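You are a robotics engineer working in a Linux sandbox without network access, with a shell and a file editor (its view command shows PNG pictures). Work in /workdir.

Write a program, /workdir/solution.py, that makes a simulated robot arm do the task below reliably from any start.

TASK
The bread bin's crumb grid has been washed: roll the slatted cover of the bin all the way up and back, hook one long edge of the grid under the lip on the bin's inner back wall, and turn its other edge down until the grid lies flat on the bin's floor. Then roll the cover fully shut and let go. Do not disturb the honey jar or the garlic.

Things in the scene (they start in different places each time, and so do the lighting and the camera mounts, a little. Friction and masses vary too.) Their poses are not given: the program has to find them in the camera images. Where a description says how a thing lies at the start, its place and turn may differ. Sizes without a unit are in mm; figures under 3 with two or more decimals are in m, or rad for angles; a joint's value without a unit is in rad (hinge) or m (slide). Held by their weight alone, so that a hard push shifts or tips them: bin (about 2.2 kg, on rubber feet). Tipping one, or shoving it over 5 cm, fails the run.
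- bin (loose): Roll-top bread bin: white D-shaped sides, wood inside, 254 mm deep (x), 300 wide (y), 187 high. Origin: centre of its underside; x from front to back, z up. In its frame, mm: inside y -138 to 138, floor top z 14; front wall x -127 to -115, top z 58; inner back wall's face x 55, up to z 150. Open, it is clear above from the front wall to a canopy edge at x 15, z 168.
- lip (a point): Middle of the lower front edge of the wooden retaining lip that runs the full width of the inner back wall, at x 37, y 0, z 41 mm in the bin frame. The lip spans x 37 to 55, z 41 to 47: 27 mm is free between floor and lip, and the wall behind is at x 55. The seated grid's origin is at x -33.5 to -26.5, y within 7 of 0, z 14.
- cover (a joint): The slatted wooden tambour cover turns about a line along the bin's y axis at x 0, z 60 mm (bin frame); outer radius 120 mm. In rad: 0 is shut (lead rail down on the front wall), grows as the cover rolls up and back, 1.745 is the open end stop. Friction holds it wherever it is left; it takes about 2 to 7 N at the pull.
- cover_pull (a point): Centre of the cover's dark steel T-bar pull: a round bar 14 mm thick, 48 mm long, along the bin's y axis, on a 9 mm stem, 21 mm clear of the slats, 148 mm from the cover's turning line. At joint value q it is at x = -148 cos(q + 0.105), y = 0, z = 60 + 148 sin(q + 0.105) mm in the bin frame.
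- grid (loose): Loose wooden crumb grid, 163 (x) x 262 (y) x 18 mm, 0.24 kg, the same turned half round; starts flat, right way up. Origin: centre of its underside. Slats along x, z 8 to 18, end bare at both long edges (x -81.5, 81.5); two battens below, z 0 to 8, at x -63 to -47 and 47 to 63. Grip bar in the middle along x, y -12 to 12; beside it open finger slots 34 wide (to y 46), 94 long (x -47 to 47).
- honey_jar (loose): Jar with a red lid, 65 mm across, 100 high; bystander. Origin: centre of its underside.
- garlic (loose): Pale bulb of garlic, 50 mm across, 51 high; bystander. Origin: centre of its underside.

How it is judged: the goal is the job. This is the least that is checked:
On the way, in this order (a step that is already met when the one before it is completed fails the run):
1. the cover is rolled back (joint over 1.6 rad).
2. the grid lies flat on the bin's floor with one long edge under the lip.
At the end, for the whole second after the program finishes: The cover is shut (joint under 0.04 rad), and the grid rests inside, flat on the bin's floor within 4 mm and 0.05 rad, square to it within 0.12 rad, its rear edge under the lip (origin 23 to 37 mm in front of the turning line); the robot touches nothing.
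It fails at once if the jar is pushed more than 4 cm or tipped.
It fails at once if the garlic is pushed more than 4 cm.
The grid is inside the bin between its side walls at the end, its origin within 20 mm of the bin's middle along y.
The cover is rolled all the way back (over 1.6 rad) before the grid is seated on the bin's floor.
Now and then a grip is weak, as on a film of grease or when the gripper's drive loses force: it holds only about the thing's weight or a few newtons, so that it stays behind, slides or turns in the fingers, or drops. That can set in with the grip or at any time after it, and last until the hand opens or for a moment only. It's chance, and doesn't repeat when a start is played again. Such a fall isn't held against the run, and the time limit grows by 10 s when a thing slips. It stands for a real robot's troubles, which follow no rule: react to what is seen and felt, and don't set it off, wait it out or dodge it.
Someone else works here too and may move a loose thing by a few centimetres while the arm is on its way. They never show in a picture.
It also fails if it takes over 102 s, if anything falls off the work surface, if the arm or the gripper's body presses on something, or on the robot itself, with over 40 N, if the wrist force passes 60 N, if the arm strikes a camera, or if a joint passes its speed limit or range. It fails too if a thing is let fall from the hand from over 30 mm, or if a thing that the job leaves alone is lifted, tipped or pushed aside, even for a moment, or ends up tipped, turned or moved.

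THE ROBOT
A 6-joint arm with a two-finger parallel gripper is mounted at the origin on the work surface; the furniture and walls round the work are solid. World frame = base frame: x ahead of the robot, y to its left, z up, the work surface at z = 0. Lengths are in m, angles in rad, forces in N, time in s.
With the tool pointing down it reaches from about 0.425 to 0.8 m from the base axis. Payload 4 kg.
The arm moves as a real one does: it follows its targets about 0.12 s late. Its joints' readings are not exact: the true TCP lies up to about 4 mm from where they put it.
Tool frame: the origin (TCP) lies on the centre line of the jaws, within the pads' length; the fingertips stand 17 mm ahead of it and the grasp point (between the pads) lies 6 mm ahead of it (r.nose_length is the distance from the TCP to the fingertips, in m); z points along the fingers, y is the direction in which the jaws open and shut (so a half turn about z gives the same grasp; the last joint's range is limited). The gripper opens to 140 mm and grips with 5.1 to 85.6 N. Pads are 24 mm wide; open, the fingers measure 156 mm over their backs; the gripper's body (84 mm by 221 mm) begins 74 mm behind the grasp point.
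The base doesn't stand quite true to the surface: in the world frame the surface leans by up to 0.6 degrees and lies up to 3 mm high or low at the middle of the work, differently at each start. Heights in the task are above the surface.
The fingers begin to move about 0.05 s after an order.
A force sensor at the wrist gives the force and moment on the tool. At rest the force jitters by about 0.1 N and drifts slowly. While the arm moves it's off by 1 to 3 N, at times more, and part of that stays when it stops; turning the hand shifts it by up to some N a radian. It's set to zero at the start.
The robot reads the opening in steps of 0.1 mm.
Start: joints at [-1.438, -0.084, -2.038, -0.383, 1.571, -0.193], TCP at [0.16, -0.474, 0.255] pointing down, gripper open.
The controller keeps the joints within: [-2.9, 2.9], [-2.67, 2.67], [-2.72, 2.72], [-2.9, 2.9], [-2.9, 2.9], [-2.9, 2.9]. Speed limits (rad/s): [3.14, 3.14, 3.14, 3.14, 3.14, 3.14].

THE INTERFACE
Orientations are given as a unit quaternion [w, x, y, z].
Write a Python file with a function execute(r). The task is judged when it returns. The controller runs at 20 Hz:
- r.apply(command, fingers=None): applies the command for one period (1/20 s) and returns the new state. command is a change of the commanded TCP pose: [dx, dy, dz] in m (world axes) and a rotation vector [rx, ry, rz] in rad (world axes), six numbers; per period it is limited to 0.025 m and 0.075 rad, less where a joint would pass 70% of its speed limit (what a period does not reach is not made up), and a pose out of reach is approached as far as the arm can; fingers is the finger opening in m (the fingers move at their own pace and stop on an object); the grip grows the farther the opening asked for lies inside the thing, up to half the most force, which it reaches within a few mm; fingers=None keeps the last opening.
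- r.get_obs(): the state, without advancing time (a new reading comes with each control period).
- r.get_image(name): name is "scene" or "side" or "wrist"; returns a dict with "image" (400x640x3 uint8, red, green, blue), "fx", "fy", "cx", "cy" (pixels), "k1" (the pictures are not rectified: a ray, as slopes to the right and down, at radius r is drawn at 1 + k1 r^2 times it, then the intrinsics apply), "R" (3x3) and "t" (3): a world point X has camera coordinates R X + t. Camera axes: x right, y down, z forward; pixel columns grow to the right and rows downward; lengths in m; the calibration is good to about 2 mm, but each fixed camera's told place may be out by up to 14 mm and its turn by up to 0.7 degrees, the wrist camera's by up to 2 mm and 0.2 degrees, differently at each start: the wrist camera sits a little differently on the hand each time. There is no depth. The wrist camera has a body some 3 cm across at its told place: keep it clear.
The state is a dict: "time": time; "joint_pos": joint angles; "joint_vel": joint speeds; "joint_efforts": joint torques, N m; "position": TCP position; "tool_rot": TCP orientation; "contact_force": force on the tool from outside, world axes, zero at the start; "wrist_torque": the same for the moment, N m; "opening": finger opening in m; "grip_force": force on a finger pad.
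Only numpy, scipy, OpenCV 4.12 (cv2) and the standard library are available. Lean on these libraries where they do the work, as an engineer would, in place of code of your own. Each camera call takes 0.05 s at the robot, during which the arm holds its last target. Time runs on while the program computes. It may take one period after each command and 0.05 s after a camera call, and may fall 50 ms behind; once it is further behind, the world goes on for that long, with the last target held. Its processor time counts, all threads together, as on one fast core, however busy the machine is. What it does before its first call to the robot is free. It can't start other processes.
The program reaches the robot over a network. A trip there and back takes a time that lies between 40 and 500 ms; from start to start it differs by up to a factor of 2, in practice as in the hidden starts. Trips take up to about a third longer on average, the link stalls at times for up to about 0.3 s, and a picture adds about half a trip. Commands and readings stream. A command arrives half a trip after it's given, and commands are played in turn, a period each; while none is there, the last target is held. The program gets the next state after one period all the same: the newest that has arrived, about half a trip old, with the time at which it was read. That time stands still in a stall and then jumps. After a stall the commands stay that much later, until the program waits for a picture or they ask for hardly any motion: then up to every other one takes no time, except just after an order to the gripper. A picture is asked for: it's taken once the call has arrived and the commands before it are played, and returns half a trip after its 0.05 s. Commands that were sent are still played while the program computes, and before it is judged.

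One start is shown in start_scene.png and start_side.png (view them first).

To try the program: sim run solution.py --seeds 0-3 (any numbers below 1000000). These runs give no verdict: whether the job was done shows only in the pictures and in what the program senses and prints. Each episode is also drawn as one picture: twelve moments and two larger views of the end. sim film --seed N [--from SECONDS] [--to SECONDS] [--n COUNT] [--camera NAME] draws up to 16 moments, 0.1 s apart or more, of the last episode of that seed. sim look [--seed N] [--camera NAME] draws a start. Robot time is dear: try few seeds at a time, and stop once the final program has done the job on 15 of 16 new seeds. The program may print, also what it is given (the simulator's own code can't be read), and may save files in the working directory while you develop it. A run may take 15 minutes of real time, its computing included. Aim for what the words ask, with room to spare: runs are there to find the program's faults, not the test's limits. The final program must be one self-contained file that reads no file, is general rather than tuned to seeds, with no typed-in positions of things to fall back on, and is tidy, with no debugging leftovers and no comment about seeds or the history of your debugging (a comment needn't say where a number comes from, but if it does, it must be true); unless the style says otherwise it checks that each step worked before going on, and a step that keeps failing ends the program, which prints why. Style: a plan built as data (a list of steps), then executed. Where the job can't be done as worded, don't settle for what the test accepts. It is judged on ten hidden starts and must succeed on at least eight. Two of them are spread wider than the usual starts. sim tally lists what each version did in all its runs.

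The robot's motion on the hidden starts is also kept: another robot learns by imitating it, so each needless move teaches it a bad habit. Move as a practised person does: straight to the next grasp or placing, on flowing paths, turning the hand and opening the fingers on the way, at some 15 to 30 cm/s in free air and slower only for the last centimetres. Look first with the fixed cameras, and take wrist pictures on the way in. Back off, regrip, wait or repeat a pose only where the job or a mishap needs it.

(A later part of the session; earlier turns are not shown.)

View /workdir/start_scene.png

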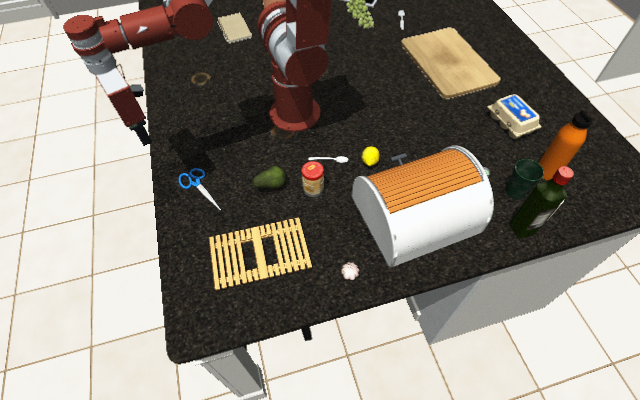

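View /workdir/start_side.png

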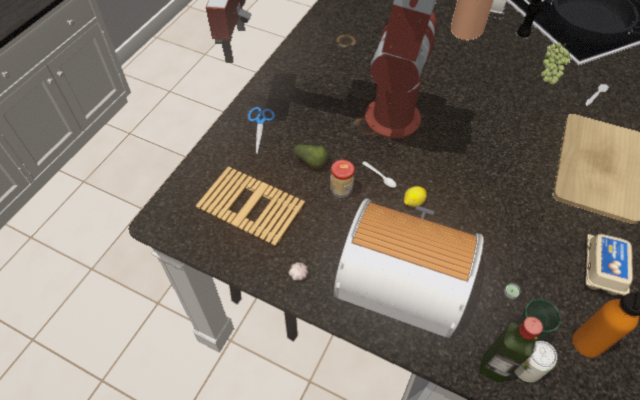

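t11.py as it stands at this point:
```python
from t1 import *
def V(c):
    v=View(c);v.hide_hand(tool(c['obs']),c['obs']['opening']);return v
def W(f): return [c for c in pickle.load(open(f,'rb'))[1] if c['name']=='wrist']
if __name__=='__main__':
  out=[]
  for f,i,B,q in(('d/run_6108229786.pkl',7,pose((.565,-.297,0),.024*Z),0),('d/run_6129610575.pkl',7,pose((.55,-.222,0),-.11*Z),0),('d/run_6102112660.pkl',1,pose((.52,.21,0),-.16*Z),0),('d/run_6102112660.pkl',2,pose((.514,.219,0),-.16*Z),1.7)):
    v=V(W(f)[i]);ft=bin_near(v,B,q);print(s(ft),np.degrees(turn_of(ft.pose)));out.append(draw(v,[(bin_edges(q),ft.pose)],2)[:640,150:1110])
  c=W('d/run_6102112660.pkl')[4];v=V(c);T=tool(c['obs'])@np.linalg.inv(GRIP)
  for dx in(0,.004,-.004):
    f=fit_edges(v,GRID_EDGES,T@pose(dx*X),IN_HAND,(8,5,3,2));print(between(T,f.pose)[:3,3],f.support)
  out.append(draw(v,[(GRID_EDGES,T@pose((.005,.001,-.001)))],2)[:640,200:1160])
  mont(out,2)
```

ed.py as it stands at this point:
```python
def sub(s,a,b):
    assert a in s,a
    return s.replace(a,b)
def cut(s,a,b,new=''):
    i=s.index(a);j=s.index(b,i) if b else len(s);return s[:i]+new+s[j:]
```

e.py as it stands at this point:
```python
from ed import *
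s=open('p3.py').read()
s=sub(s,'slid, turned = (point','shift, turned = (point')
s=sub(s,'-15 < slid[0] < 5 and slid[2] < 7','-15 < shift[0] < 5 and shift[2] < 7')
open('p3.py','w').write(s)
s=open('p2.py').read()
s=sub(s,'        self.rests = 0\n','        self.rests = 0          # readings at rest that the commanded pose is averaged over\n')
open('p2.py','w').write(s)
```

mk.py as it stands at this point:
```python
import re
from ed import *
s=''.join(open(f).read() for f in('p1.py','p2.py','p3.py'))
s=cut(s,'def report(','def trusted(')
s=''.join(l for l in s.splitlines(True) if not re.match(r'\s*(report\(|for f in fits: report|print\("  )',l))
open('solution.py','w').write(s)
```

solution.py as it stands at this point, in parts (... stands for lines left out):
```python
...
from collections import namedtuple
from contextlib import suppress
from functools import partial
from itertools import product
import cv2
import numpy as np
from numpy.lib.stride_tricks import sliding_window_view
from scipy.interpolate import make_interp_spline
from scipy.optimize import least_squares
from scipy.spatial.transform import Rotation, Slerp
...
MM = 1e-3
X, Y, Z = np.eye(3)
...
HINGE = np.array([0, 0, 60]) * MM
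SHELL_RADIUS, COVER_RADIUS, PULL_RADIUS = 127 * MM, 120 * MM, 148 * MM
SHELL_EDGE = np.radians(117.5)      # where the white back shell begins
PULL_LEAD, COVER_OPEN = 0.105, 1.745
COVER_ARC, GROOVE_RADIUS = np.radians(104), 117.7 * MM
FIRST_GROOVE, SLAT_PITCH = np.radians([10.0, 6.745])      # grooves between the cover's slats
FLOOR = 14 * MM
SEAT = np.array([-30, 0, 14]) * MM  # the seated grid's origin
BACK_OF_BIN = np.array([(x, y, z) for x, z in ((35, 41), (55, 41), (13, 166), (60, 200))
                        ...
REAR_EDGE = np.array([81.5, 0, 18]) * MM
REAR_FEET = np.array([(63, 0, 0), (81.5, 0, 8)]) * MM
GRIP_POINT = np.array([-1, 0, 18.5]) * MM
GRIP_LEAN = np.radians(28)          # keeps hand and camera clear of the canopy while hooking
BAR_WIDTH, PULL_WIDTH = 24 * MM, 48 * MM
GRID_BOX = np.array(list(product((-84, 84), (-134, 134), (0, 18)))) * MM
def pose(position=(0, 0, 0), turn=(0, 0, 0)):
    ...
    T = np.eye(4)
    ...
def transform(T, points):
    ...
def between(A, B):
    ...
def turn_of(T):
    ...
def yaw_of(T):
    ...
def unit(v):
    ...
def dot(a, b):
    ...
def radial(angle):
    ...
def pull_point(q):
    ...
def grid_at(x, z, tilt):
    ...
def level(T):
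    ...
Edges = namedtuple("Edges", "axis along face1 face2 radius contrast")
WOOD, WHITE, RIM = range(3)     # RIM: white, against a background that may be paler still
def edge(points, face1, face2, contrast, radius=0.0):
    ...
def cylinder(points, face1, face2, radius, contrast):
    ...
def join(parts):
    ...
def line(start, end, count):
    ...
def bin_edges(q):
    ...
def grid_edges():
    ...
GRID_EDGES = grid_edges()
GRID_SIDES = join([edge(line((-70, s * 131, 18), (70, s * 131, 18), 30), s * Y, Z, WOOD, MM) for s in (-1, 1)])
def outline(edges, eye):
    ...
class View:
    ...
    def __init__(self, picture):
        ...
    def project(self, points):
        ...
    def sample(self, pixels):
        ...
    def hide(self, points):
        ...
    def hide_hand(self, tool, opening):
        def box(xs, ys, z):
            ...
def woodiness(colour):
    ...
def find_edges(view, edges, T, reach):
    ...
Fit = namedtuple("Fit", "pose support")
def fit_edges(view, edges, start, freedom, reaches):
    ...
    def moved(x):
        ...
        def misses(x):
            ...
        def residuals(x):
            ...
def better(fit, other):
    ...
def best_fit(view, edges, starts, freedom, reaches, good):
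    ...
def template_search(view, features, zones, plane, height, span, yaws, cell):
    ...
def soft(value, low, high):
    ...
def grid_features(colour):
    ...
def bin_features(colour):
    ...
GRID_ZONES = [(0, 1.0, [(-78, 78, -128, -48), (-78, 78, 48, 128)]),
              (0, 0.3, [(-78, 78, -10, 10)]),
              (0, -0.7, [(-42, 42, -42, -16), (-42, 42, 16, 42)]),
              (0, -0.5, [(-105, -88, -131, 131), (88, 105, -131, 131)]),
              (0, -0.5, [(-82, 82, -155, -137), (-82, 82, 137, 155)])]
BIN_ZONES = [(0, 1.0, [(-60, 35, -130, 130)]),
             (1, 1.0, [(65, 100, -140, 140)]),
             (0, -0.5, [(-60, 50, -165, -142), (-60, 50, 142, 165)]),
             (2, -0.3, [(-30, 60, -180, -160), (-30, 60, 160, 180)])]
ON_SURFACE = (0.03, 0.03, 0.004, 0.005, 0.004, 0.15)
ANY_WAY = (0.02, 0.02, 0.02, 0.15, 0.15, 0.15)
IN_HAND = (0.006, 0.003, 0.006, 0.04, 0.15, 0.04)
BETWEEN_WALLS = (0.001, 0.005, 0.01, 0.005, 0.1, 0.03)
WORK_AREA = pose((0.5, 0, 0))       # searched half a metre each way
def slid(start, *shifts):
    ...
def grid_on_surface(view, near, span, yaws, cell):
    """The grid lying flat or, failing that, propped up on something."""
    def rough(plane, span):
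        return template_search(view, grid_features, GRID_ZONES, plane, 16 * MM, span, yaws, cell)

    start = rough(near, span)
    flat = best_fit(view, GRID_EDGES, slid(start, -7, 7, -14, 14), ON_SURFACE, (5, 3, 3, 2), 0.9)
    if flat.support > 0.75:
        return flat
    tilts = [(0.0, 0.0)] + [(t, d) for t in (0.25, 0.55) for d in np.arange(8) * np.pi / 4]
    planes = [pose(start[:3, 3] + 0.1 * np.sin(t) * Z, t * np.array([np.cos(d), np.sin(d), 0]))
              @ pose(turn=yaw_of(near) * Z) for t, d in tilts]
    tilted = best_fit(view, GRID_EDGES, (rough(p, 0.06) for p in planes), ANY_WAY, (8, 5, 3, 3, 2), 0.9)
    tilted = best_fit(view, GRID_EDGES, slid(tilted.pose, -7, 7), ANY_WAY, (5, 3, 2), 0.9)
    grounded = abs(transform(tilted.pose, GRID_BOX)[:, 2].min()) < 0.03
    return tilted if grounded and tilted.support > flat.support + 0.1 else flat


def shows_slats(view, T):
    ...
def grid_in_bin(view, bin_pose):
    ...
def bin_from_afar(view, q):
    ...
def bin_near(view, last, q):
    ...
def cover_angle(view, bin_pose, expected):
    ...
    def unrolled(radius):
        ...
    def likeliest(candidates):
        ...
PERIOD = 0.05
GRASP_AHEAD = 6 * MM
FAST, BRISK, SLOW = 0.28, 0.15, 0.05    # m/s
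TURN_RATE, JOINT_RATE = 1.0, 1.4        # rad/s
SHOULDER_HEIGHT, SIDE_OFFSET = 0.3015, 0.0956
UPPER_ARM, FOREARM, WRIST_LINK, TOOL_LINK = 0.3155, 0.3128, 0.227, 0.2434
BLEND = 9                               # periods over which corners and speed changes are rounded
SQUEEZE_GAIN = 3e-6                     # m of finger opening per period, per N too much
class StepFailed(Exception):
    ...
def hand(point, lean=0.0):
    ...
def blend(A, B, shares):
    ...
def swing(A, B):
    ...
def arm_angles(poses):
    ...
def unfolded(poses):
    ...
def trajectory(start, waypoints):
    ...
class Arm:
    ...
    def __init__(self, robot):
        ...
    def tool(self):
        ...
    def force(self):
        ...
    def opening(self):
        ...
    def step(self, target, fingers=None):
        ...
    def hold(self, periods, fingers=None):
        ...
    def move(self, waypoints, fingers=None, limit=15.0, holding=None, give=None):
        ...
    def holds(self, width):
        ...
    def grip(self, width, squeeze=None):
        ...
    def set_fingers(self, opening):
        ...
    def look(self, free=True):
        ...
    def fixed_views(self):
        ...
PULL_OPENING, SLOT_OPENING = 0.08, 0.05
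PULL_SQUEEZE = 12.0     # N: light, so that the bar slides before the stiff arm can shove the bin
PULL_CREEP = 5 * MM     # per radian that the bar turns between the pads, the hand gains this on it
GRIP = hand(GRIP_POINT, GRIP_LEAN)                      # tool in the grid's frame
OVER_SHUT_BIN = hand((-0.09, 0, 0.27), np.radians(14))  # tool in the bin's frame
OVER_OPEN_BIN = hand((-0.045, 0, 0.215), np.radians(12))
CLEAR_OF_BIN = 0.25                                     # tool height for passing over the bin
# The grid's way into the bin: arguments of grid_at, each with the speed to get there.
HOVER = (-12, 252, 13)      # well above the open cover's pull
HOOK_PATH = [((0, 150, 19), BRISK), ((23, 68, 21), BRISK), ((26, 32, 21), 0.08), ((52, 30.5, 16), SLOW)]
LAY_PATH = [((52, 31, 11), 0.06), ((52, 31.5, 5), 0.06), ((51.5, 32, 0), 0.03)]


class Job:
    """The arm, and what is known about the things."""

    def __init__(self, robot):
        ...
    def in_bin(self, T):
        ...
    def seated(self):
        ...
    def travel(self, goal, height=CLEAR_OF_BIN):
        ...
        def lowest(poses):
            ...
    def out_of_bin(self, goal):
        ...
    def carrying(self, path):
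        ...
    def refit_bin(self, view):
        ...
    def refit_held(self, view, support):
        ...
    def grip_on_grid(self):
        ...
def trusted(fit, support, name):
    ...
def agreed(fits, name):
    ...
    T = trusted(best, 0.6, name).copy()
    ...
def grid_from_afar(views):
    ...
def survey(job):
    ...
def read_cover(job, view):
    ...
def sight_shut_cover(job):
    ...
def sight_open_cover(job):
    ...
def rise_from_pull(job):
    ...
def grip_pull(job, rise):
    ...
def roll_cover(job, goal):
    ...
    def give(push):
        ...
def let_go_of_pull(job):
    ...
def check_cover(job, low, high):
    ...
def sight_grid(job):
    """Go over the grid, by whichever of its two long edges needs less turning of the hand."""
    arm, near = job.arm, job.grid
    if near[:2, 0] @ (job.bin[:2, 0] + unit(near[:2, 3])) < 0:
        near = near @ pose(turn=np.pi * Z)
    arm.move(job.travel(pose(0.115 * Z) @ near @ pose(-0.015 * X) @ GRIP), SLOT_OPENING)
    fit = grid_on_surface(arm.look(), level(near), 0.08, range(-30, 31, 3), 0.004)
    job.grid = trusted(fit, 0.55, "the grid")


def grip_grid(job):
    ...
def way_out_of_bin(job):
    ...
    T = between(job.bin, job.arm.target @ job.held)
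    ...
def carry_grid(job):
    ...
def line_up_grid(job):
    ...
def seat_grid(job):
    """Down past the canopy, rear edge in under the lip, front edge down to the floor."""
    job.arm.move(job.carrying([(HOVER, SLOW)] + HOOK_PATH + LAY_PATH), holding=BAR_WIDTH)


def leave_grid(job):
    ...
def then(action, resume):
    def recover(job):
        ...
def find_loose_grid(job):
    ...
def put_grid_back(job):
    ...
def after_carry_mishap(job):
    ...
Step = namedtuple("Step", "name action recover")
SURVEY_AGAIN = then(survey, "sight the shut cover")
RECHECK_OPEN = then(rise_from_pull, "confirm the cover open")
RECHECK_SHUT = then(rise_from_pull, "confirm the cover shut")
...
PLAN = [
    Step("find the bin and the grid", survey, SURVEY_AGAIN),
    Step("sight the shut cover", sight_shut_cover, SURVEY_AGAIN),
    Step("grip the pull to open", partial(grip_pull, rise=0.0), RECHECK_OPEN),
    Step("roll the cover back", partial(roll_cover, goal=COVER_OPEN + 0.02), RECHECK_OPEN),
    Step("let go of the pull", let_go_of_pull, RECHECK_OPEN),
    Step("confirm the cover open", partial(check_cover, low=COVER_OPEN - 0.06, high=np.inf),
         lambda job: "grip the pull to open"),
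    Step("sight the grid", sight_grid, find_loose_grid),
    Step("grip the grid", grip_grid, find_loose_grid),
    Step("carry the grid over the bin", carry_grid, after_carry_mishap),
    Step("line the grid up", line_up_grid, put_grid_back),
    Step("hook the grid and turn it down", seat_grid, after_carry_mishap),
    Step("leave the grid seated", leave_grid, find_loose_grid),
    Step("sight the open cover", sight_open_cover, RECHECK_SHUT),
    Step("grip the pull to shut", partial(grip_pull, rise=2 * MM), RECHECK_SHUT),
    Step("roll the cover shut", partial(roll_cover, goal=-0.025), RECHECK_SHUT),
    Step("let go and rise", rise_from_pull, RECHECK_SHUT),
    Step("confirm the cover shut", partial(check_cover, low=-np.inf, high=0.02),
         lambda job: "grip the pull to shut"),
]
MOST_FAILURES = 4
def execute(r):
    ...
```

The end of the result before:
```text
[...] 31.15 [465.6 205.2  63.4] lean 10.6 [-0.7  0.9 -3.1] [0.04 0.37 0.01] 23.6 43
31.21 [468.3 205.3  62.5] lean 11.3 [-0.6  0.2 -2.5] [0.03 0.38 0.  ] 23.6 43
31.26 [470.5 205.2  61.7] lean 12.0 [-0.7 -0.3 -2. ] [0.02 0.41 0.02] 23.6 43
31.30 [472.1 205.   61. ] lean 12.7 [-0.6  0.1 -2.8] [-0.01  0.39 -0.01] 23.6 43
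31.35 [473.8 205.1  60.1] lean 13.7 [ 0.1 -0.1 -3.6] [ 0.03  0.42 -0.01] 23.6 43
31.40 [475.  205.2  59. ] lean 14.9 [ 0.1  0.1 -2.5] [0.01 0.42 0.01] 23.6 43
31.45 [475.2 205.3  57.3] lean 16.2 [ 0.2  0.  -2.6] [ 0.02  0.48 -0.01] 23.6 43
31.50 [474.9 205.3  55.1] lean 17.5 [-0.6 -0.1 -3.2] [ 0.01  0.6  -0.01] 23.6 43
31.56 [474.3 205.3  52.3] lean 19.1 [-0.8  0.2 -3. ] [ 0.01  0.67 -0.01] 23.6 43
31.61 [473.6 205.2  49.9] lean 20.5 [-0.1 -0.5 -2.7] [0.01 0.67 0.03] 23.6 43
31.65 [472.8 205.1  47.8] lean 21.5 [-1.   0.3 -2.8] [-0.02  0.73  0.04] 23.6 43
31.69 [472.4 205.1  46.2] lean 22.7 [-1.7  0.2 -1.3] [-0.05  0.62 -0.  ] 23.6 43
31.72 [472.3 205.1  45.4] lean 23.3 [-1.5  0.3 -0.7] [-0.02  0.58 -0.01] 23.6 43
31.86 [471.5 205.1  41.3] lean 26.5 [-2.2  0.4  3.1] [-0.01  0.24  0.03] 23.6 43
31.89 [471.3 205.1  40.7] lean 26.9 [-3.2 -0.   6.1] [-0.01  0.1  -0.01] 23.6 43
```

```bash
cd /workdir; cat > t16.py <<'E'
from t11 import *
import glob
for f in sorted(glob.glob('d/run_*.pkl')):
    log,p=pickle.load(open(f,'rb'))
    idx=[i for i in range(1,len(log)) if log[i]['fingers']==.05 and log[i-1]['fingers'] is not None and log[i-1]['fingers']<.02 and abs(log[i]['opening']-.0236)<.001 and .033<log[min(i+8,len(log)-1)]['position'][2]<.05]
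    for i in idx:
        F=np.array([o['contact_force'] for o in log[i-30:i+10]]);F=F-F[:3].mean(0)
        print(f,'x %.1f %.1f  y %.1f z %.1f'%(F[:,0].min(),F[:,0].max(),np.abs(F[:,1]).max(),F[:,2].max()))
E
python3 t16.py
```

```text
d/run_5924982986.pkl x -1.3 1.2  y 1.0 z 3.9
d/run_5927047251.pkl x -11.2 0.6  y 2.2 z 16.8
d/run_6102112660.pkl x -3.9 0.9  y 1.2 z 12.6
d/run_6102541577.pkl x -5.1 0.8  y 1.5 z 9.2
d/run_6108229786.pkl x -1.6 0.4  y 1.3 z 3.5
d/run_6129610575.pkl x -3.3 1.0  y 1.0 z 8.0
d/run_6168779219.pkl x -6.6 0.5  y 2.9 z 15.4
d/run_6379083645.pkl x -1.9 1.1  y 1.2 z 6.1
d/run_6415297679.pkl x -9.6 0.2  y 1.6 z 6.9
d/run_6508157637.pkl x -1.7 1.3  y 1.0 z 3.5
d/run_6589617550.pkl x -6.3 0.6  y 2.1 z 14.2
d/run_6789914232.pkl x -2.8 0.9  y 0.7 z 4.9
d/run_6821851349.pkl x -2.9 1.1  y 1.2 z 10.8
d/run_6859181231.pkl x -4.0 0.2  y 1.0 z 11.4
d/run_6914343898.pkl x -3.0 1.1  y 1.0 z 7.4
d/run_7201688996.pkl x -1.3 1.2  y 1.0 z 3.1
d/run_7203462992.pkl x -0.9 0.8  y 0.7 z 2.5
d/run_7422042675.pkl x -2.1 0.5  y 0.9 z 3.3
d/run_7422496877.pkl x -4.4 0.7  y 2.4 z 11.2
d/run_7424088824.pkl x -7.1 0.8  y 1.8 z 7.5
d/run_7573237352.pkl x -5.2 0.6  y 1.1 z 14.3
```

```bash
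cd /workdir; cat > e.py <<'E'
from ed import *
s=open('p3.py').read()
s=sub(s,'LAY_PATH = [((52, 31, 11), 0.06), ((52, 31.5, 5), 0.06), ((51.5, 32, 0), 0.03)]','LAY_PATH = [((51.5, 32, 11), 0.06), ((51.5, 33, 5), 0.06), ((51, 33.5, 0.5), 0.03)]')
s=sub(s,'((52, 30.5, 16), SLOW)]','((51.5, 30.5, 16), SLOW)]')
s=sub(s,'HOOK_PATH + LAY_PATH), holding','HOOK_PATH + LAY_PATH), limit=20, holding')
open('p3.py','w').write(s)
E
python3 e.py; python3 mk.py; sim run solution.py --seeds 300-307 | grep -v drawn
```

```text
seed 300: ran (28.47 s, 0.25 s of it while the program computed)
  peaks (forces smoothed over 0.04 s; joint_speed as a share of its limit): {'wrist_N': 29.81, 'joint_speed': 0.46}; upsets: ['grid was moved 15 mm at 9.5 s']
  printed:
    The grid is seated and the cover is shut.
seed 301: ran (32.95 s, 1.02 s of it while the program computed)
  peaks (forces smoothed over 0.04 s; joint_speed as a share of its limit): {'wrist_N': 28.96, 'joint_speed': 0.44}; upsets: ['grid was moved 23 mm at 10.1 s']
  printed:
    Could not sight the grid: the grid cannot be made out in the picture.
    The grid is seated and the cover is shut.
seed 302: ran (30.67 s, 0.52 s of it while the program computed)
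  peaks (forces smoothed over 0.04 s; joint_speed as a share of its limit): {'wrist_N': 24.71, 'joint_speed': 0.44}; upsets: ['grid was moved 35 mm at 10.1 s']
  printed:
    The grid is seated and the cover is shut.
seed 303: ran (31.7 s, 0.28 s of it while the program computed)
  peaks (forces smoothed over 0.04 s; joint_speed as a share of its limit): {'wrist_N': 26.9, 'joint_speed': 0.44}
  printed:
    The grid is seated and the cover is shut.
seed 304: ran (32.24 s, 0.27 s of it while the program computed)
  peaks (forces smoothed over 0.04 s; joint_speed as a share of its limit): {'wrist_N': 28.42, 'joint_speed': 0.46}
  printed:
    The grid is seated and the cover is shut.
seed 305: ran (30.54 s, 0.17 s of it while the program computed)
  peaks (forces smoothed over 0.04 s; joint_speed as a share of its limit): {'wrist_N': 27.69, 'joint_speed': 0.48}; upsets: ['grid was moved 32 mm at 10.1 s']
  printed:
    The grid is seated and the cover is shut.
seed 306: ran (30.25 s, 0.31 s of it while the program computed)
  peaks (forces smoothed over 0.04 s; joint_speed as a share of its limit): {'wrist_N': 27.33, 'joint_speed': 0.48}; upsets: ['grid was moved 31 mm at 10.1 s']
  printed:
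    The grid is seated and the cover is shut.
seed 307: ran (33.37 s, 0.38 s of it while the program computed)
  peaks (forces smoothed over 0.04 s; joint_speed as a share of its limit): {'wrist_N': 26.26, 'joint_speed': 0.47}
  printed:
    The grid is seated and the cover is shut.
8 run
```

```bash
cd /workdir; cat p1.py p2.py p3.py rec.py > dev.py; sim film --seed 301 --from 9 --to 15 --n 12 --camera wrist; ls -t pics | head -12
```

```text
picture: /workdir/pics/part_6_301.png
part_6_301.png
film_72_307.png
film_72_306.png
film_72_305.png
film_72_304.png
film_72_303.png
film_72_302.png
film_72_301.png
film_72_300.png
film_64_207.png
part_5_207.png
film_63_207.png
```

View /workdir/pics/part_6_301.png

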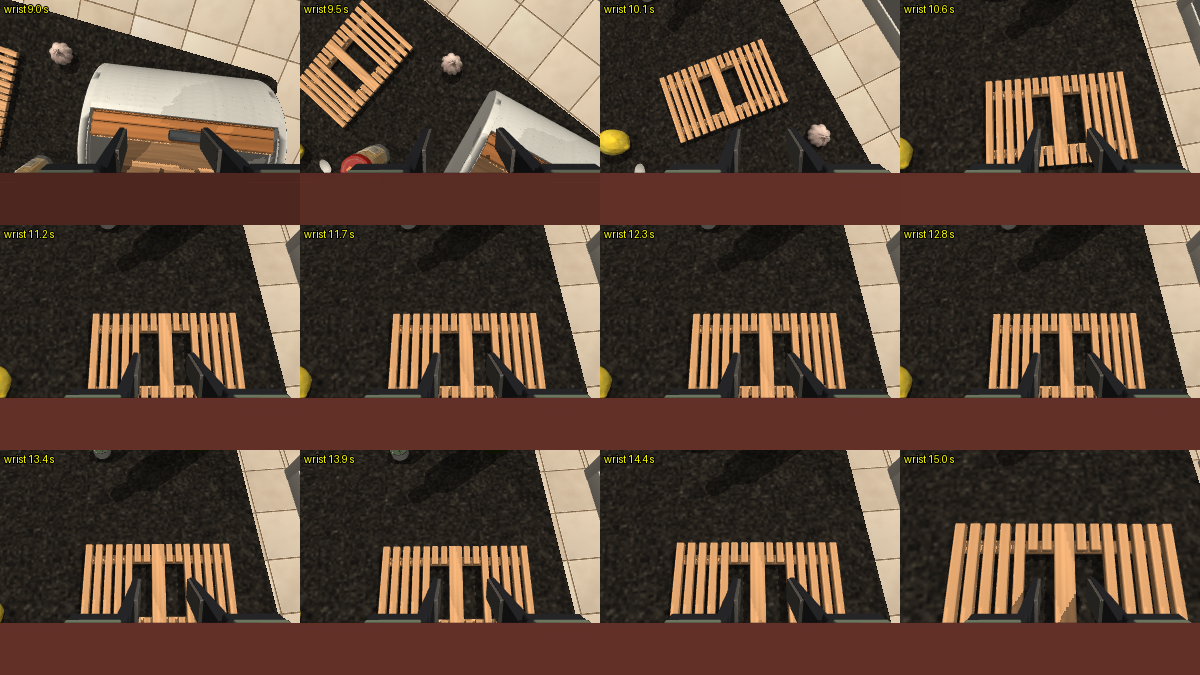

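```bash
cd /workdir; sim run dev.py --seeds 301 | grep -v 'rough'
```

```text
seed 301: ran (33.01 s, 1.23 s of it while the program computed)
  peaks (forces smoothed over 0.04 s; joint_speed as a share of its limit): {'wrist_N': 28.56, 'joint_speed': 0.44}; upsets: ['grid was moved 23 mm at 10.1 s']
  printed:
      > find the bin and the grid 0.2
        the bin [ 569.2 -277.2   -6.6] [0.  0.1 9.5] 1.0
        the bin [ 566.1 -283.     3.5] [-0.   0.1 10. ] 0.93
        the grid [520.3 189.1  -2.5] [ 0.   0.1 84.7] 0.93
        the grid [511.9 183.4   9.3] [ 0.2  0.2 85.4] 0.83
      > sight the shut cover 0.2
        bin [ 566.2 -283.1   -4.8] [0.2 0.2 9.8] 0.92
        cover 0.242
      > grip the pull to open 3.1
      > roll the cover back 5.0
      > let go of the pull 7.4
        bin [ 565.  -281.9   -5.5] [-0.   0.5  9.5] 0.96
        cover 1.74
      > confirm the cover open 8.3
      > sight the grid 8.3
        grid [530.5 225.6  -3.6] [ 0.2  0.2 85.2] 0.51
    Could not sight the grid: the grid cannot be made out in the picture.
        the grid [539.7 201.   -3.1] [-0.   0.  84.7] 0.82
        the grid [530.7 195.5   7.9] [ 0.2  0.2 85.2] 0.8
      > sight the grid 12.3
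        grid [527.7 192.7  -3.4] [ 0.2  0.2 85.2] 0.88
      > grip the grid 13.8
      > carry the grid over the bin 15.7
      > line the grid up 18.6
        held [-0.1  2.1 -1.3] [0.2 0.  0.1] 0.77
        bin [ 565.9 -282.    -5.6] [0.1 0.1 9.4] 0.83
      > hook the grid and turn it down 19.1
      > leave the grid seated 22.2
        seat [-30.   -1.1  14.7] [-0.   0.5  0.1] 1.0
      > sight the open cover 23.2
        bin [ 565.4 -281.8   -5. ] [0.1 0.3 9.4] 0.83
        cover 1.758
      > grip the pull to shut 25.1
      > roll the cover shut 26.9
      > let go and rise 29.4
        bin [ 564.2 -281.4   -5. ] [0.2 0.3 9.3] 0.93
        cover 0.006
      > confirm the cover shut 31.6
    The grid is seated and the cover is shut.
    saved d/run_7734807958.pkl
seed 301 drawn, picture: /workdir/pics/film_73_301.png
1 run
```

```bash
cd /workdir; cat p1.py p2.py p3.py > sol.py; cat > t17.py <<'E'
from t11 import *
P=W('d/run_7734807958.pkl');v=V(P[3])
near=pose((.516,.186,0),np.radians(85)*Z)
T=template_search(v,grid_features,GRID_ZONES,near,.016,.08,range(-30,31,3),.004);print(T[:3,3],np.degrees(yaw_of(T)))
for d in range(-42,43,7): print(d,s(fit_edges(v,GRID_EDGES,T@pose(d*MM*X),ON_SURFACE,(5,3,3,2))))
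f=grid_features(v.image)[0]
mont([draw(v,[(GRID_EDGES,T)],1.5),cv2.resize(np.dstack([(f*127+127).astype('u1')]*3),None,fx=1.5,fy=1.5)],1)
E
python3 t17.py
```

View /workdir/m.png

```text
[0.5314 0.2248 0.    ] 79.0
-42   527.7   192.7  -3.7 yaw   85.2 s0.94
-35   527.7   192.7  -3.7 yaw   85.2 s0.94
-28   527.7   192.7  -3.7 yaw   85.2 s0.94
-21   527.7   192.7  -3.7 yaw   85.2 s0.94
-14   529.4   211.4  -3.7 yaw   85.2 s0.41
-7   530.0   218.7  -3.5 yaw   85.2 s0.46
0   530.5   225.4  -3.7 yaw   85.2 s0.51
7   531.1   232.1  -3.6 yaw   85.2 s0.50
14   531.7   239.0  -3.7 yaw   85.1 s0.39
21   532.3   246.1  -3.5 yaw   85.0 s0.32
28   532.8   252.9  -3.7 yaw   85.1 s0.36
35   533.4   259.9  -3.6 yaw   85.1 s0.36
42   534.0   266.7  -3.7 yaw   85.1 s0.28
```

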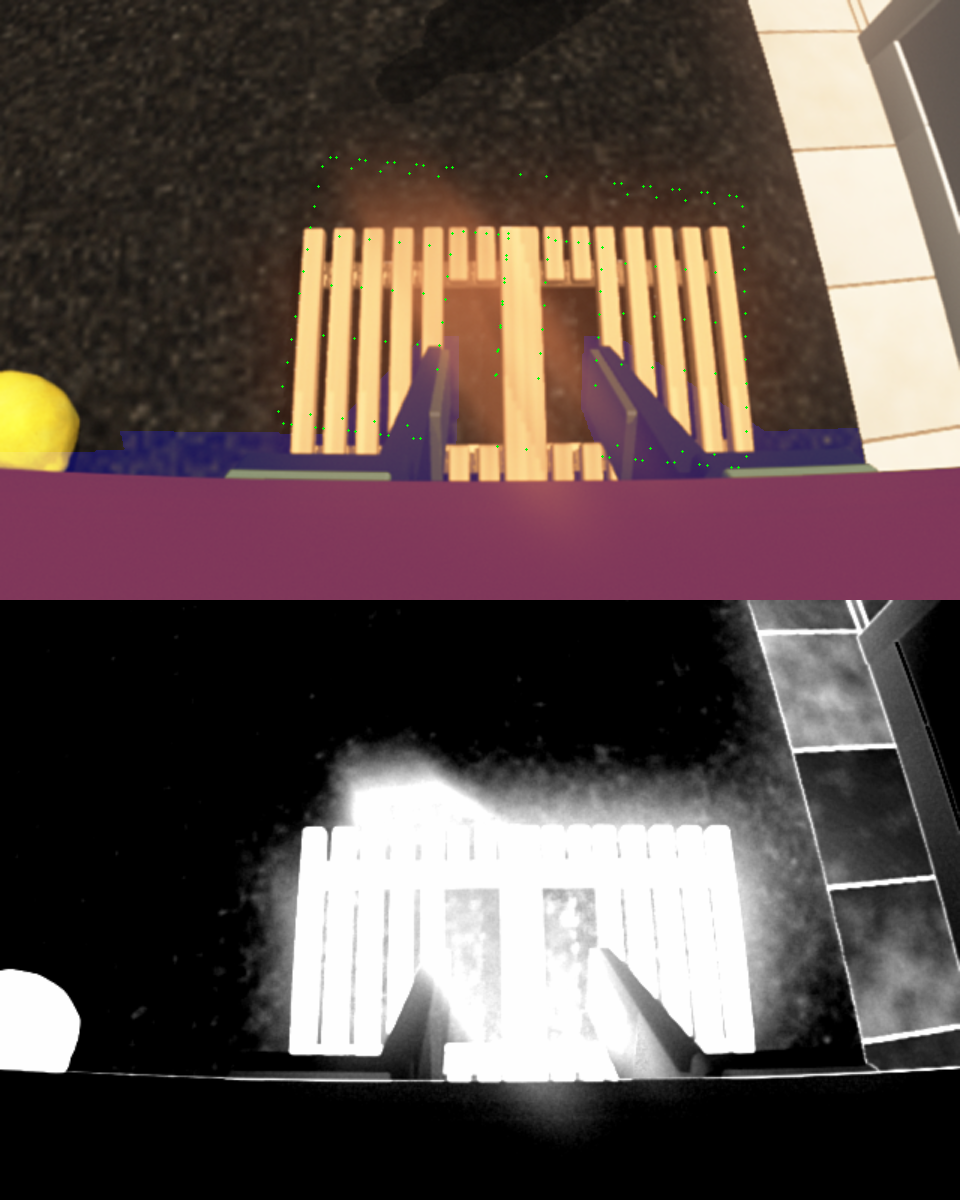

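```bash
cd /workdir; cat > e.py <<'E'
from ed import *
s=open('p1.py').read()
s=sub(s,'''    if flat.support > 0.75:
        return flat
''','''    if flat.support <= 0.75:    # glare can pass for wood and draw the rough pose along the slats
        starts = slid(flat.pose, -21, 21, -28, 28, -35, 35, -42, 42, -49, 49)
        flat = best_fit(view, GRID_EDGES, starts, ON_SURFACE, (5, 3, 3, 2), 0.8)
    if flat.support > 0.75:
        return flat
''')
open('p1.py','w').write(s)
s=open('p3.py').read()
s=sub(s,'job.grid = trusted(fit, 0.55, "the grid")','job.grid = trusted(fit, 0.6, "the grid")')
open('p3.py','w').write(s)
E
python3 e.py; cat p1.py p2.py p3.py > sol.py; cat > t18.py <<'E'
from t11 import *
P=W('d/run_7734807958.pkl');v=V(P[3])
t=time.process_time();print(s(grid_on_surface(v,pose((.516,.186,0),np.radians(85)*Z),.08,range(-30,31,3),.004)),time.process_time()-t)
E
python3 t18.py; python3 mk.py; sim run solution.py --seeds 400-407 | grep -v drawn
```

```text
  527.8   192.6  -3.7 yaw   85.3 s0.94 0.09885659400000002
seed 400: ran (29.59 s, 0.23 s of it while the program computed)
  peaks (forces smoothed over 0.04 s; joint_speed as a share of its limit): {'wrist_N': 26.17, 'joint_speed': 0.46}
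  printed:
    The grid is seated and the cover is shut.
seed 401: ran (31.67 s, 0.16 s of it while the program computed)
  peaks (forces smoothed over 0.04 s; joint_speed as a share of its limit): {'wrist_N': 28.87, 'joint_speed': 0.46}; upsets: ['grid was moved 19 mm at 12.1 s']
  printed:
    The grid is seated and the cover is shut.
seed 402: ran (29.69 s, 0.16 s of it while the program computed)
  peaks (forces smoothed over 0.04 s; joint_speed as a share of its limit): {'wrist_N': 25.17, 'joint_speed': 0.44}; upsets: ['grid was moved 20 mm at 9.9 s']
  printed:
    The grid is seated and the cover is shut.
seed 403: ran (30.8 s, 0.82 s of it while the program computed)
  peaks (forces smoothed over 0.04 s; joint_speed as a share of its limit): {'wrist_N': 31.56, 'joint_speed': 0.44}; upsets: ['grid was moved 28 mm at 10.7 s']
  printed:
    The grid is seated and the cover is shut.
seed 404: ran (31.21 s, 0.28 s of it while the program computed)
  peaks (forces smoothed over 0.04 s; joint_speed as a share of its limit): {'wrist_N': 22.96, 'joint_speed': 0.44}; upsets: ['grid was moved 27 mm at 11.8 s']
  printed:
    The grid is seated and the cover is shut.
seed 405: ran (31.03 s, 0.17 s of it while the program computed)
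  peaks (forces smoothed over 0.04 s; joint_speed as a share of its limit): {'wrist_N': 29.54, 'joint_speed': 0.45}
  printed:
    The grid is seated and the cover is shut.
seed 406: ran (31.27 s, 0.25 s of it while the program computed)
  peaks (forces smoothed over 0.04 s; joint_speed as a share of its limit): {'wrist_N': 28.8, 'joint_speed': 0.45}
  printed:
    The grid is seated and the cover is shut.
seed 407: ran (32.37 s, 0.17 s of it while the program computed)
  peaks (forces smoothed over 0.04 s; joint_speed as a share of its limit): {'wrist_N': 27.33, 'joint_speed': 0.45}
  printed:
    The grid is seated and the cover is shut.
8 run
```

```bash
cd /workdir; sim run solution.py --seeds 408-415 | grep -v drawn; sim tally | tail -8
```

```text
seed 408: ran (31.22 s, 0.31 s of it while the program computed)
  peaks (forces smoothed over 0.04 s; joint_speed as a share of its limit): {'wrist_N': 29.85, 'joint_speed': 0.45}; upsets: ['grid was moved 26 mm at 2.4 s']
  printed:
    The grid is seated and the cover is shut.
seed 409: ran (31.21 s, 0.23 s of it while the program computed)
  peaks (forces smoothed over 0.04 s; joint_speed as a share of its limit): {'wrist_N': 25.65, 'joint_speed': 0.47}
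  printed:
    The grid is seated and the cover is shut.
seed 410: ran (31.67 s, 0.15 s of it while the program computed)
  peaks (forces smoothed over 0.04 s; joint_speed as a share of its limit): {'wrist_N': 31.13, 'joint_speed': 0.45}
  printed:
    The grid is seated and the cover is shut.
seed 411: ran (30.77 s, 0.87 s of it while the program computed)
  peaks (forces smoothed over 0.04 s; joint_speed as a share of its limit): {'wrist_N': 25.56, 'joint_speed': 0.43}; upsets: ['grid was moved 29 mm at 11.1 s']
  printed:
    The grid is seated and the cover is shut.
seed 412: ran (31.95 s, 0.22 s of it while the program computed)
  peaks (forces smoothed over 0.04 s; joint_speed as a share of its limit): {'wrist_N': 30.4, 'joint_speed': 0.46}
  printed:
    The grid is seated and the cover is shut.
seed 413: ran (31.22 s, 0.5 s of it while the program computed)
  peaks (forces smoothed over 0.04 s; joint_speed as a share of its limit): {'wrist_N': 31.85, 'joint_speed': 0.46}; upsets: ['grid was moved 29 mm at 11.9 s']
  printed:
    The grid is seated and the cover is shut.
seed 414: ran (31.07 s, 0.3 s of it while the program computed)
  peaks (forces smoothed over 0.04 s; joint_speed as a share of its limit): {'wrist_N': 25.36, 'joint_speed': 0.45}
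  printed:
    The grid is seated and the cover is shut.
seed 415: ran (30.76 s, 0.24 s of it while the program computed)
  peaks (forces smoothed over 0.04 s; joint_speed as a share of its limit): {'wrist_N': 27.99, 'joint_speed': 0.46}
  printed:
    The grid is seated and the cover is shut.
8 run
version 21, dev_a.py: 1 runs, on seeds 17; peak wrist force 27 N, highest fall 101 mm, largest shift of a thing to be left alone 0 mm
version 22, solution.py: 10 runs, on seeds 100-109; peak wrist force 31 N, highest fall 1 mm, largest shift of a thing to be left alone 0 mm
version 23, dev.py: 3 runs, on seeds 108,110-111; peak wrist force 31 N, highest fall 0 mm, largest shift of a thing to be left alone 0 mm
version 24, solution.py: 8 runs, on seeds 200-207; peak wrist force 34 N, highest fall 0 mm, largest shift of a thing to be left alone 0 mm
version 25, dev.py: 1 runs, on seeds 207; peak wrist force 33 N, highest fall 0 mm, largest shift of a thing to be left alone 0 mm
version 26, solution.py: 8 runs, on seeds 300-307; peak wrist force 30 N, highest fall 0 mm, largest shift of a thing to be left alone 0 mm
version 27, dev.py: 1 runs, on seeds 301; peak wrist force 29 N, highest fall 0 mm, largest shift of a thing to be left alone 0 mm
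version 28, solution.py as it stands: 16 runs, on seeds 400-415; peak wrist force 32 N, highest fall 0 mm, largest shift of a thing to be left alone 0 mm
```

```bash
cd /workdir; python3 - <<'E'
import cv2,glob,numpy as np
T=[]
for s in range(400,416):
    im=cv2.imread(sorted(glob.glob(f'pics/film_*_{s}.png'))[-1])
    end=cv2.resize(im[675:,:600],(300,225),interpolation=cv2.INTER_AREA)
    side=cv2.resize(im[675:,600:],(300,225),interpolation=cv2.INTER_AREA)
    cv2.putText(end,str(s),(5,215),0,.6,(0,255,255),2);T.append(np.hstack([end,side]))
cv2.imwrite('m.png',np.vstack([np.hstack(T[i:i+3]+[np.zeros_like(T[0])]*(3-len(T[i:i+3]))) for i in range(0,16,3)]))
E
for s in $(seq 400 415); do sim film --seed $s --from 20.5 --to 24 --n 4 --camera wrist; done | awk '{print $2}' > parts.txt
python3 - <<'E'
import cv2,numpy as np
I=[cv2.imread(f.strip()) for f in open('/workdir/parts.txt')];print(I[0].shape)
I=[cv2.resize(i,(900,int(900*i.shape[0]/i.shape[1])),interpolation=cv2.INTER_AREA) for i in I]
cv2.imwrite('/workdir/m2.png',np.vstack([np.hstack(I[i:i+2]) for i in range(0,16,2)]))
E
grep -n -i 'seed\|debug\|todo\|open(' solution.py; wc -l solution.py
```

View /workdir/m.png

View /workdir/m2.png

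```text
(900, 1200, 3)
1012 solution.py
```

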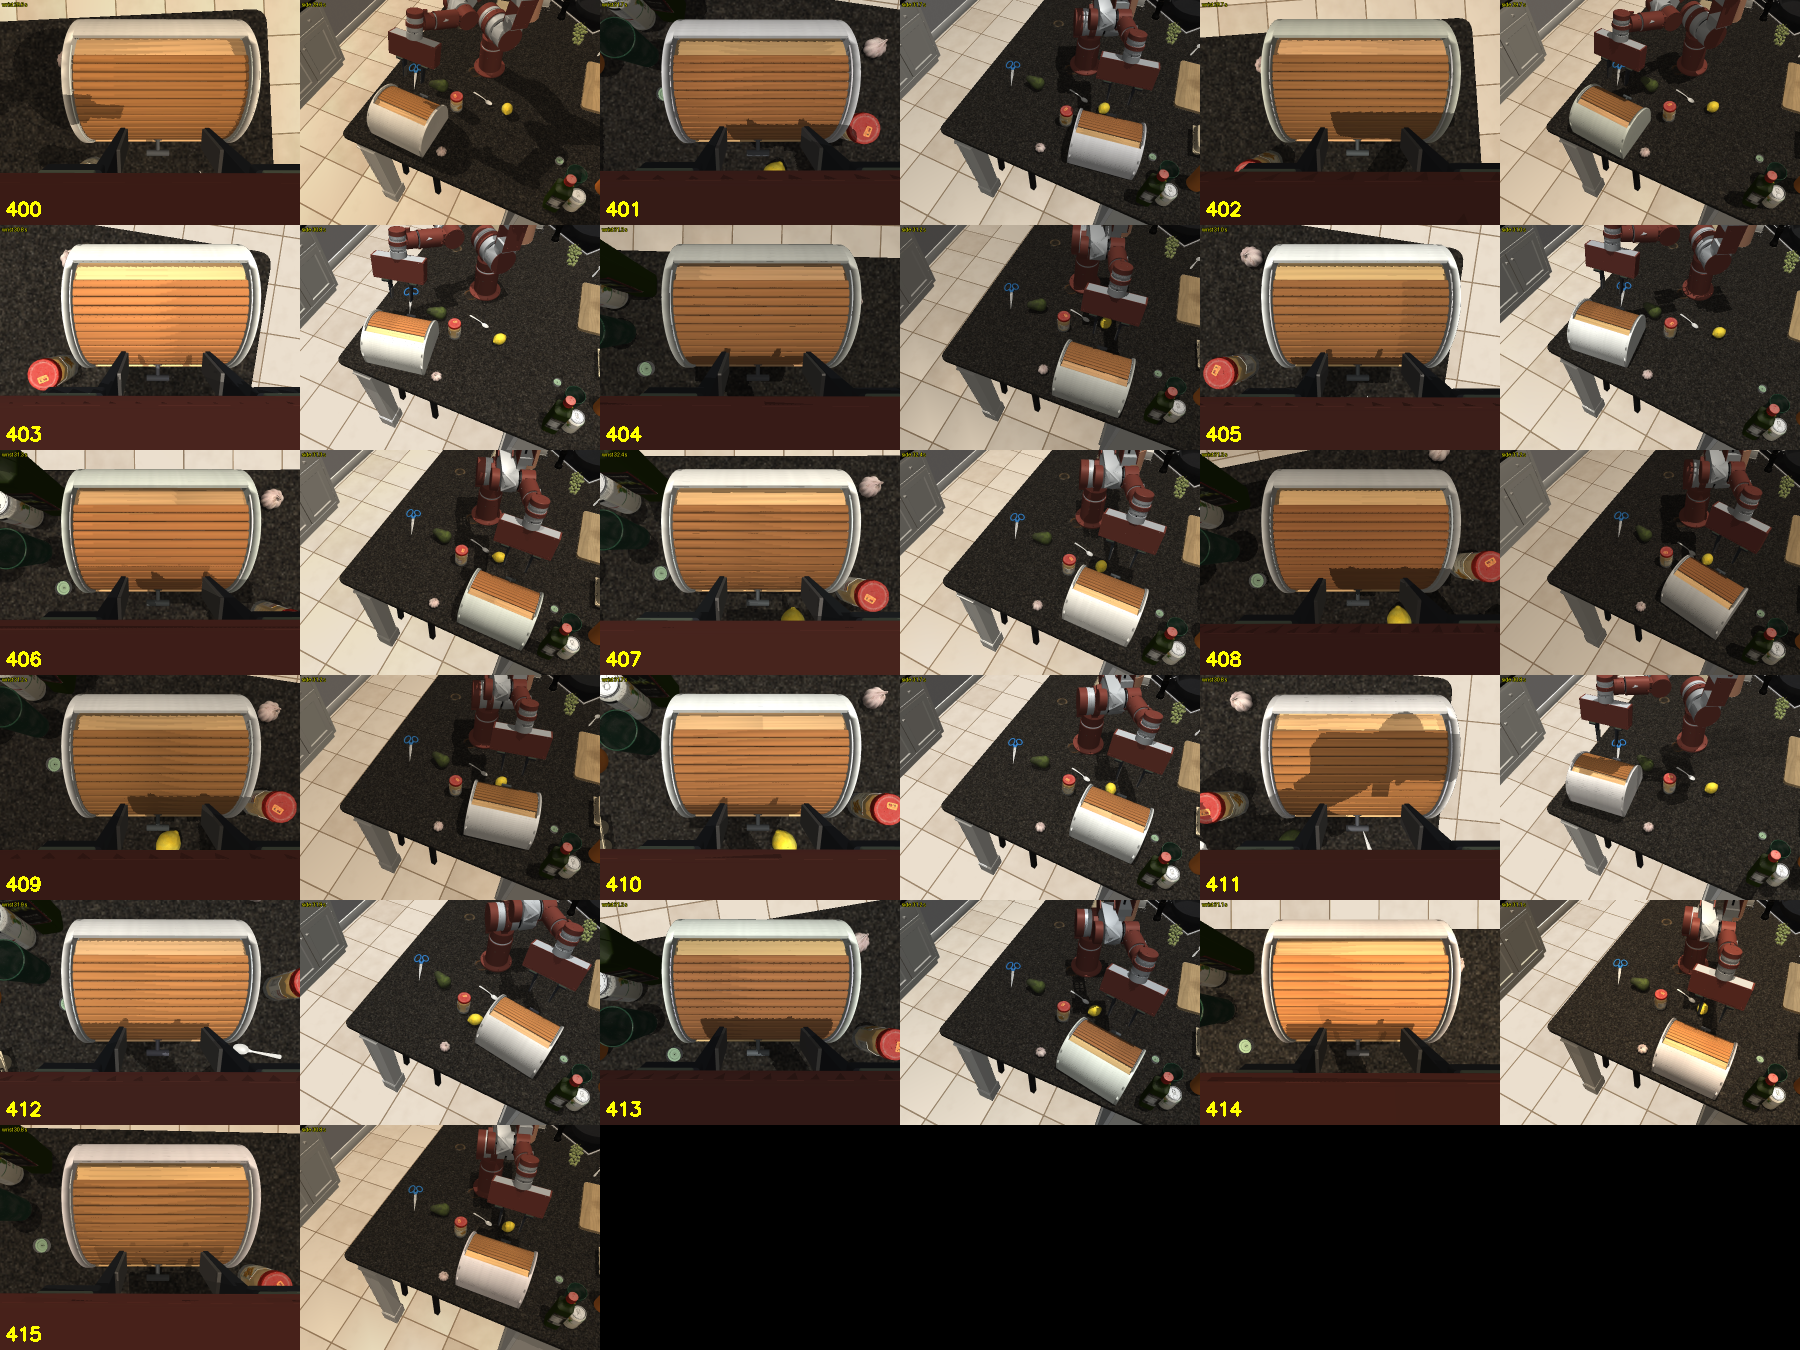

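```text
read_image /workdir/m2.png failed: ret.returncode=1, ret.stderr=b'convert: the picture is 1800x5400 pixels; each side may be at most 4096\n'
```

```bash
cd /workdir; python3 - <<'E'
import cv2,numpy as np
I=[cv2.resize(cv2.imread(f.strip()),(480,360),interpolation=cv2.INTER_AREA) for f in open('/workdir/parts.txt')]
cv2.imwrite('/workdir/m2.png',np.vstack([np.hstack(I[i:i+4]) for i in range(0,16,4)]))
E
```

View /workdir/m2.png

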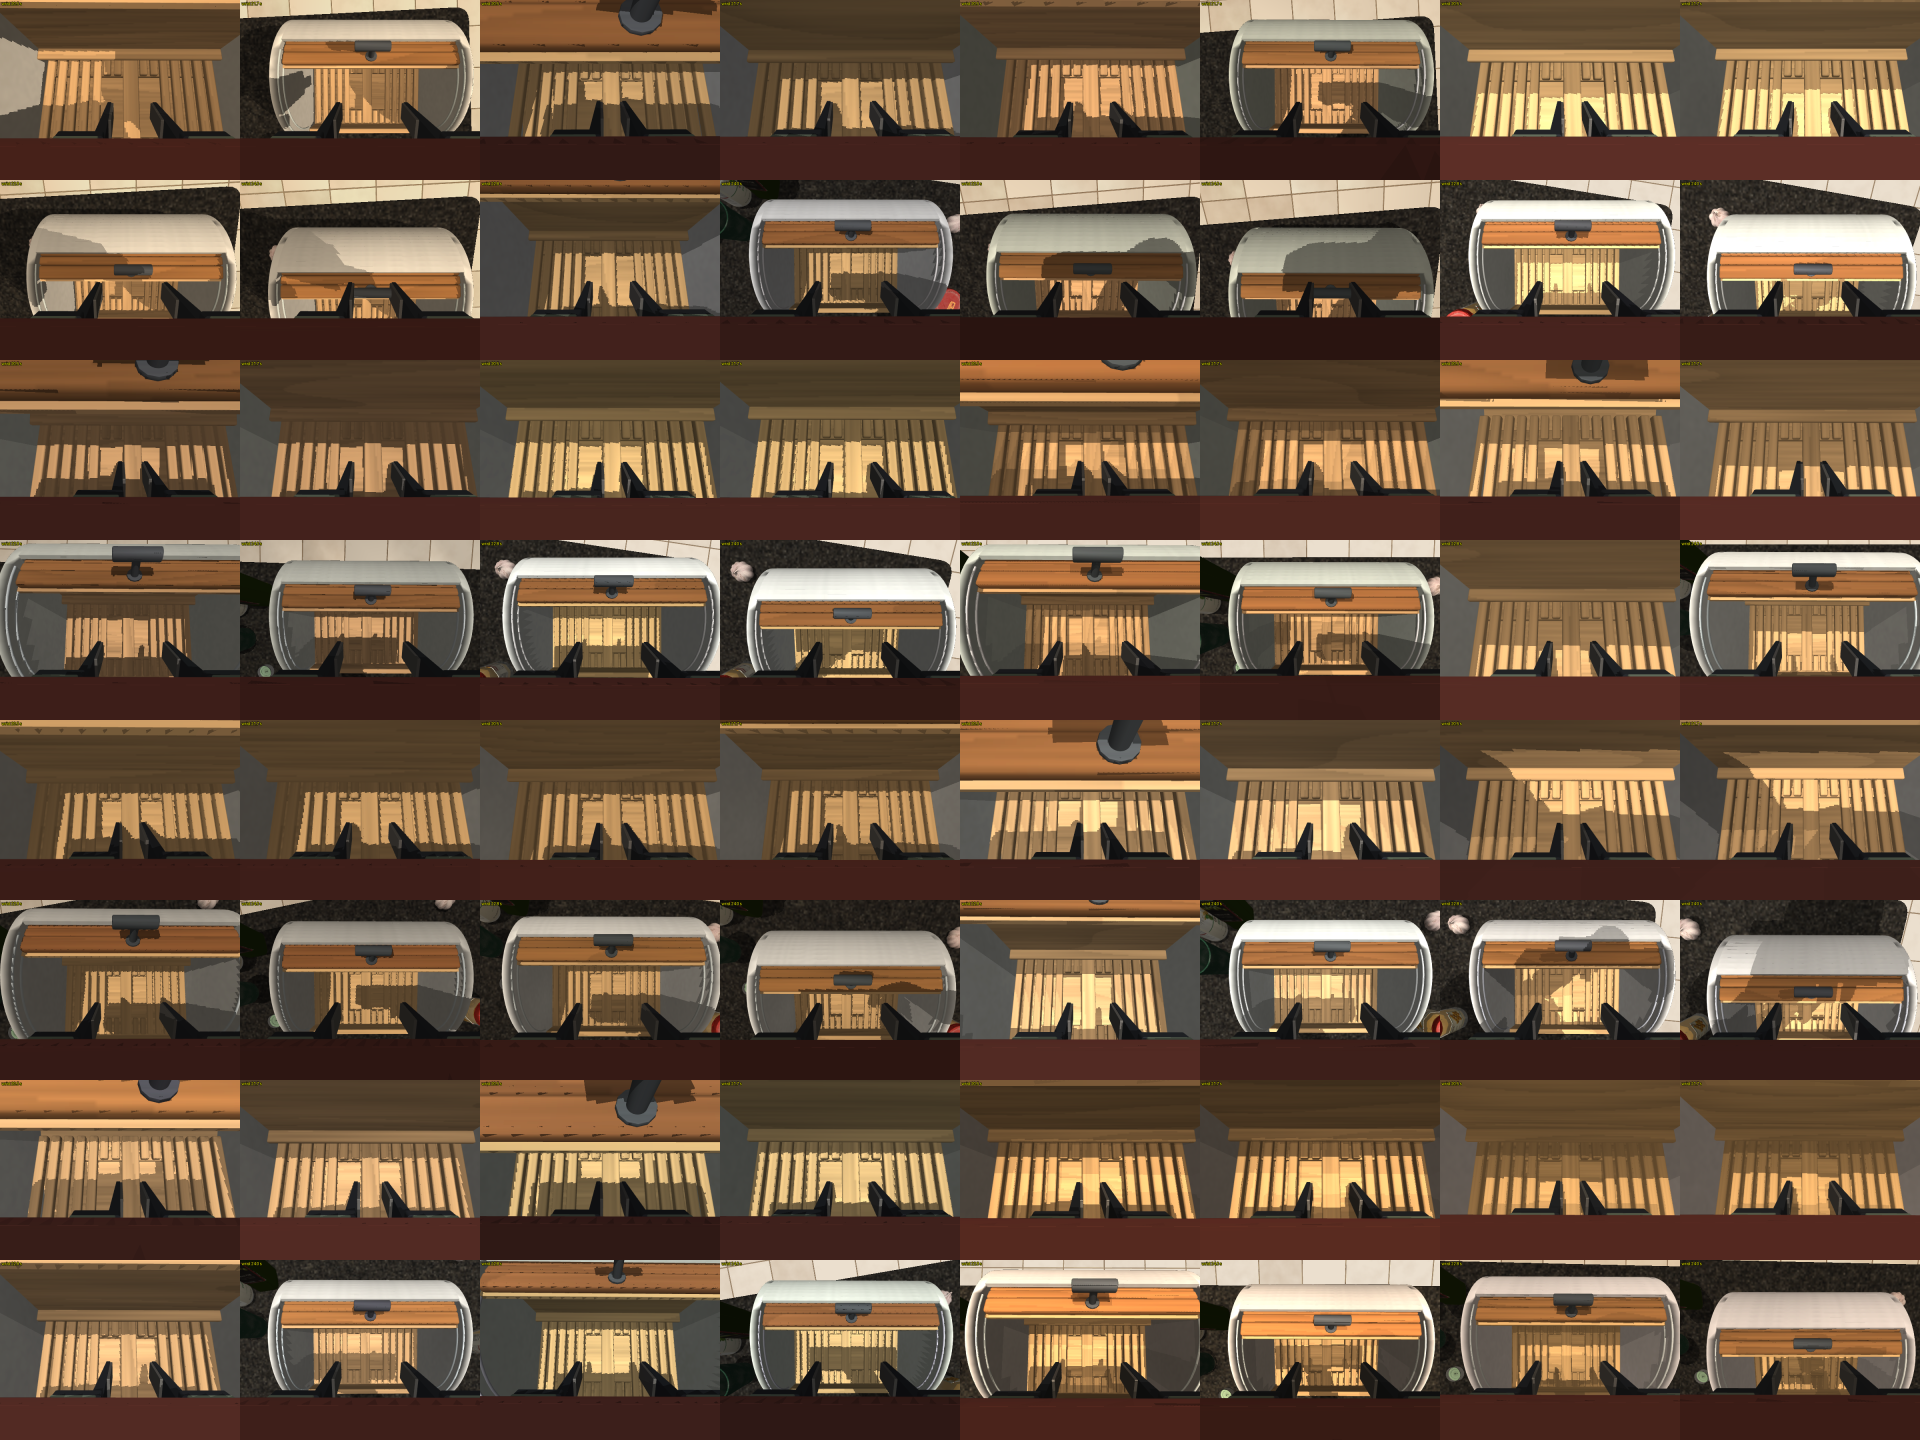

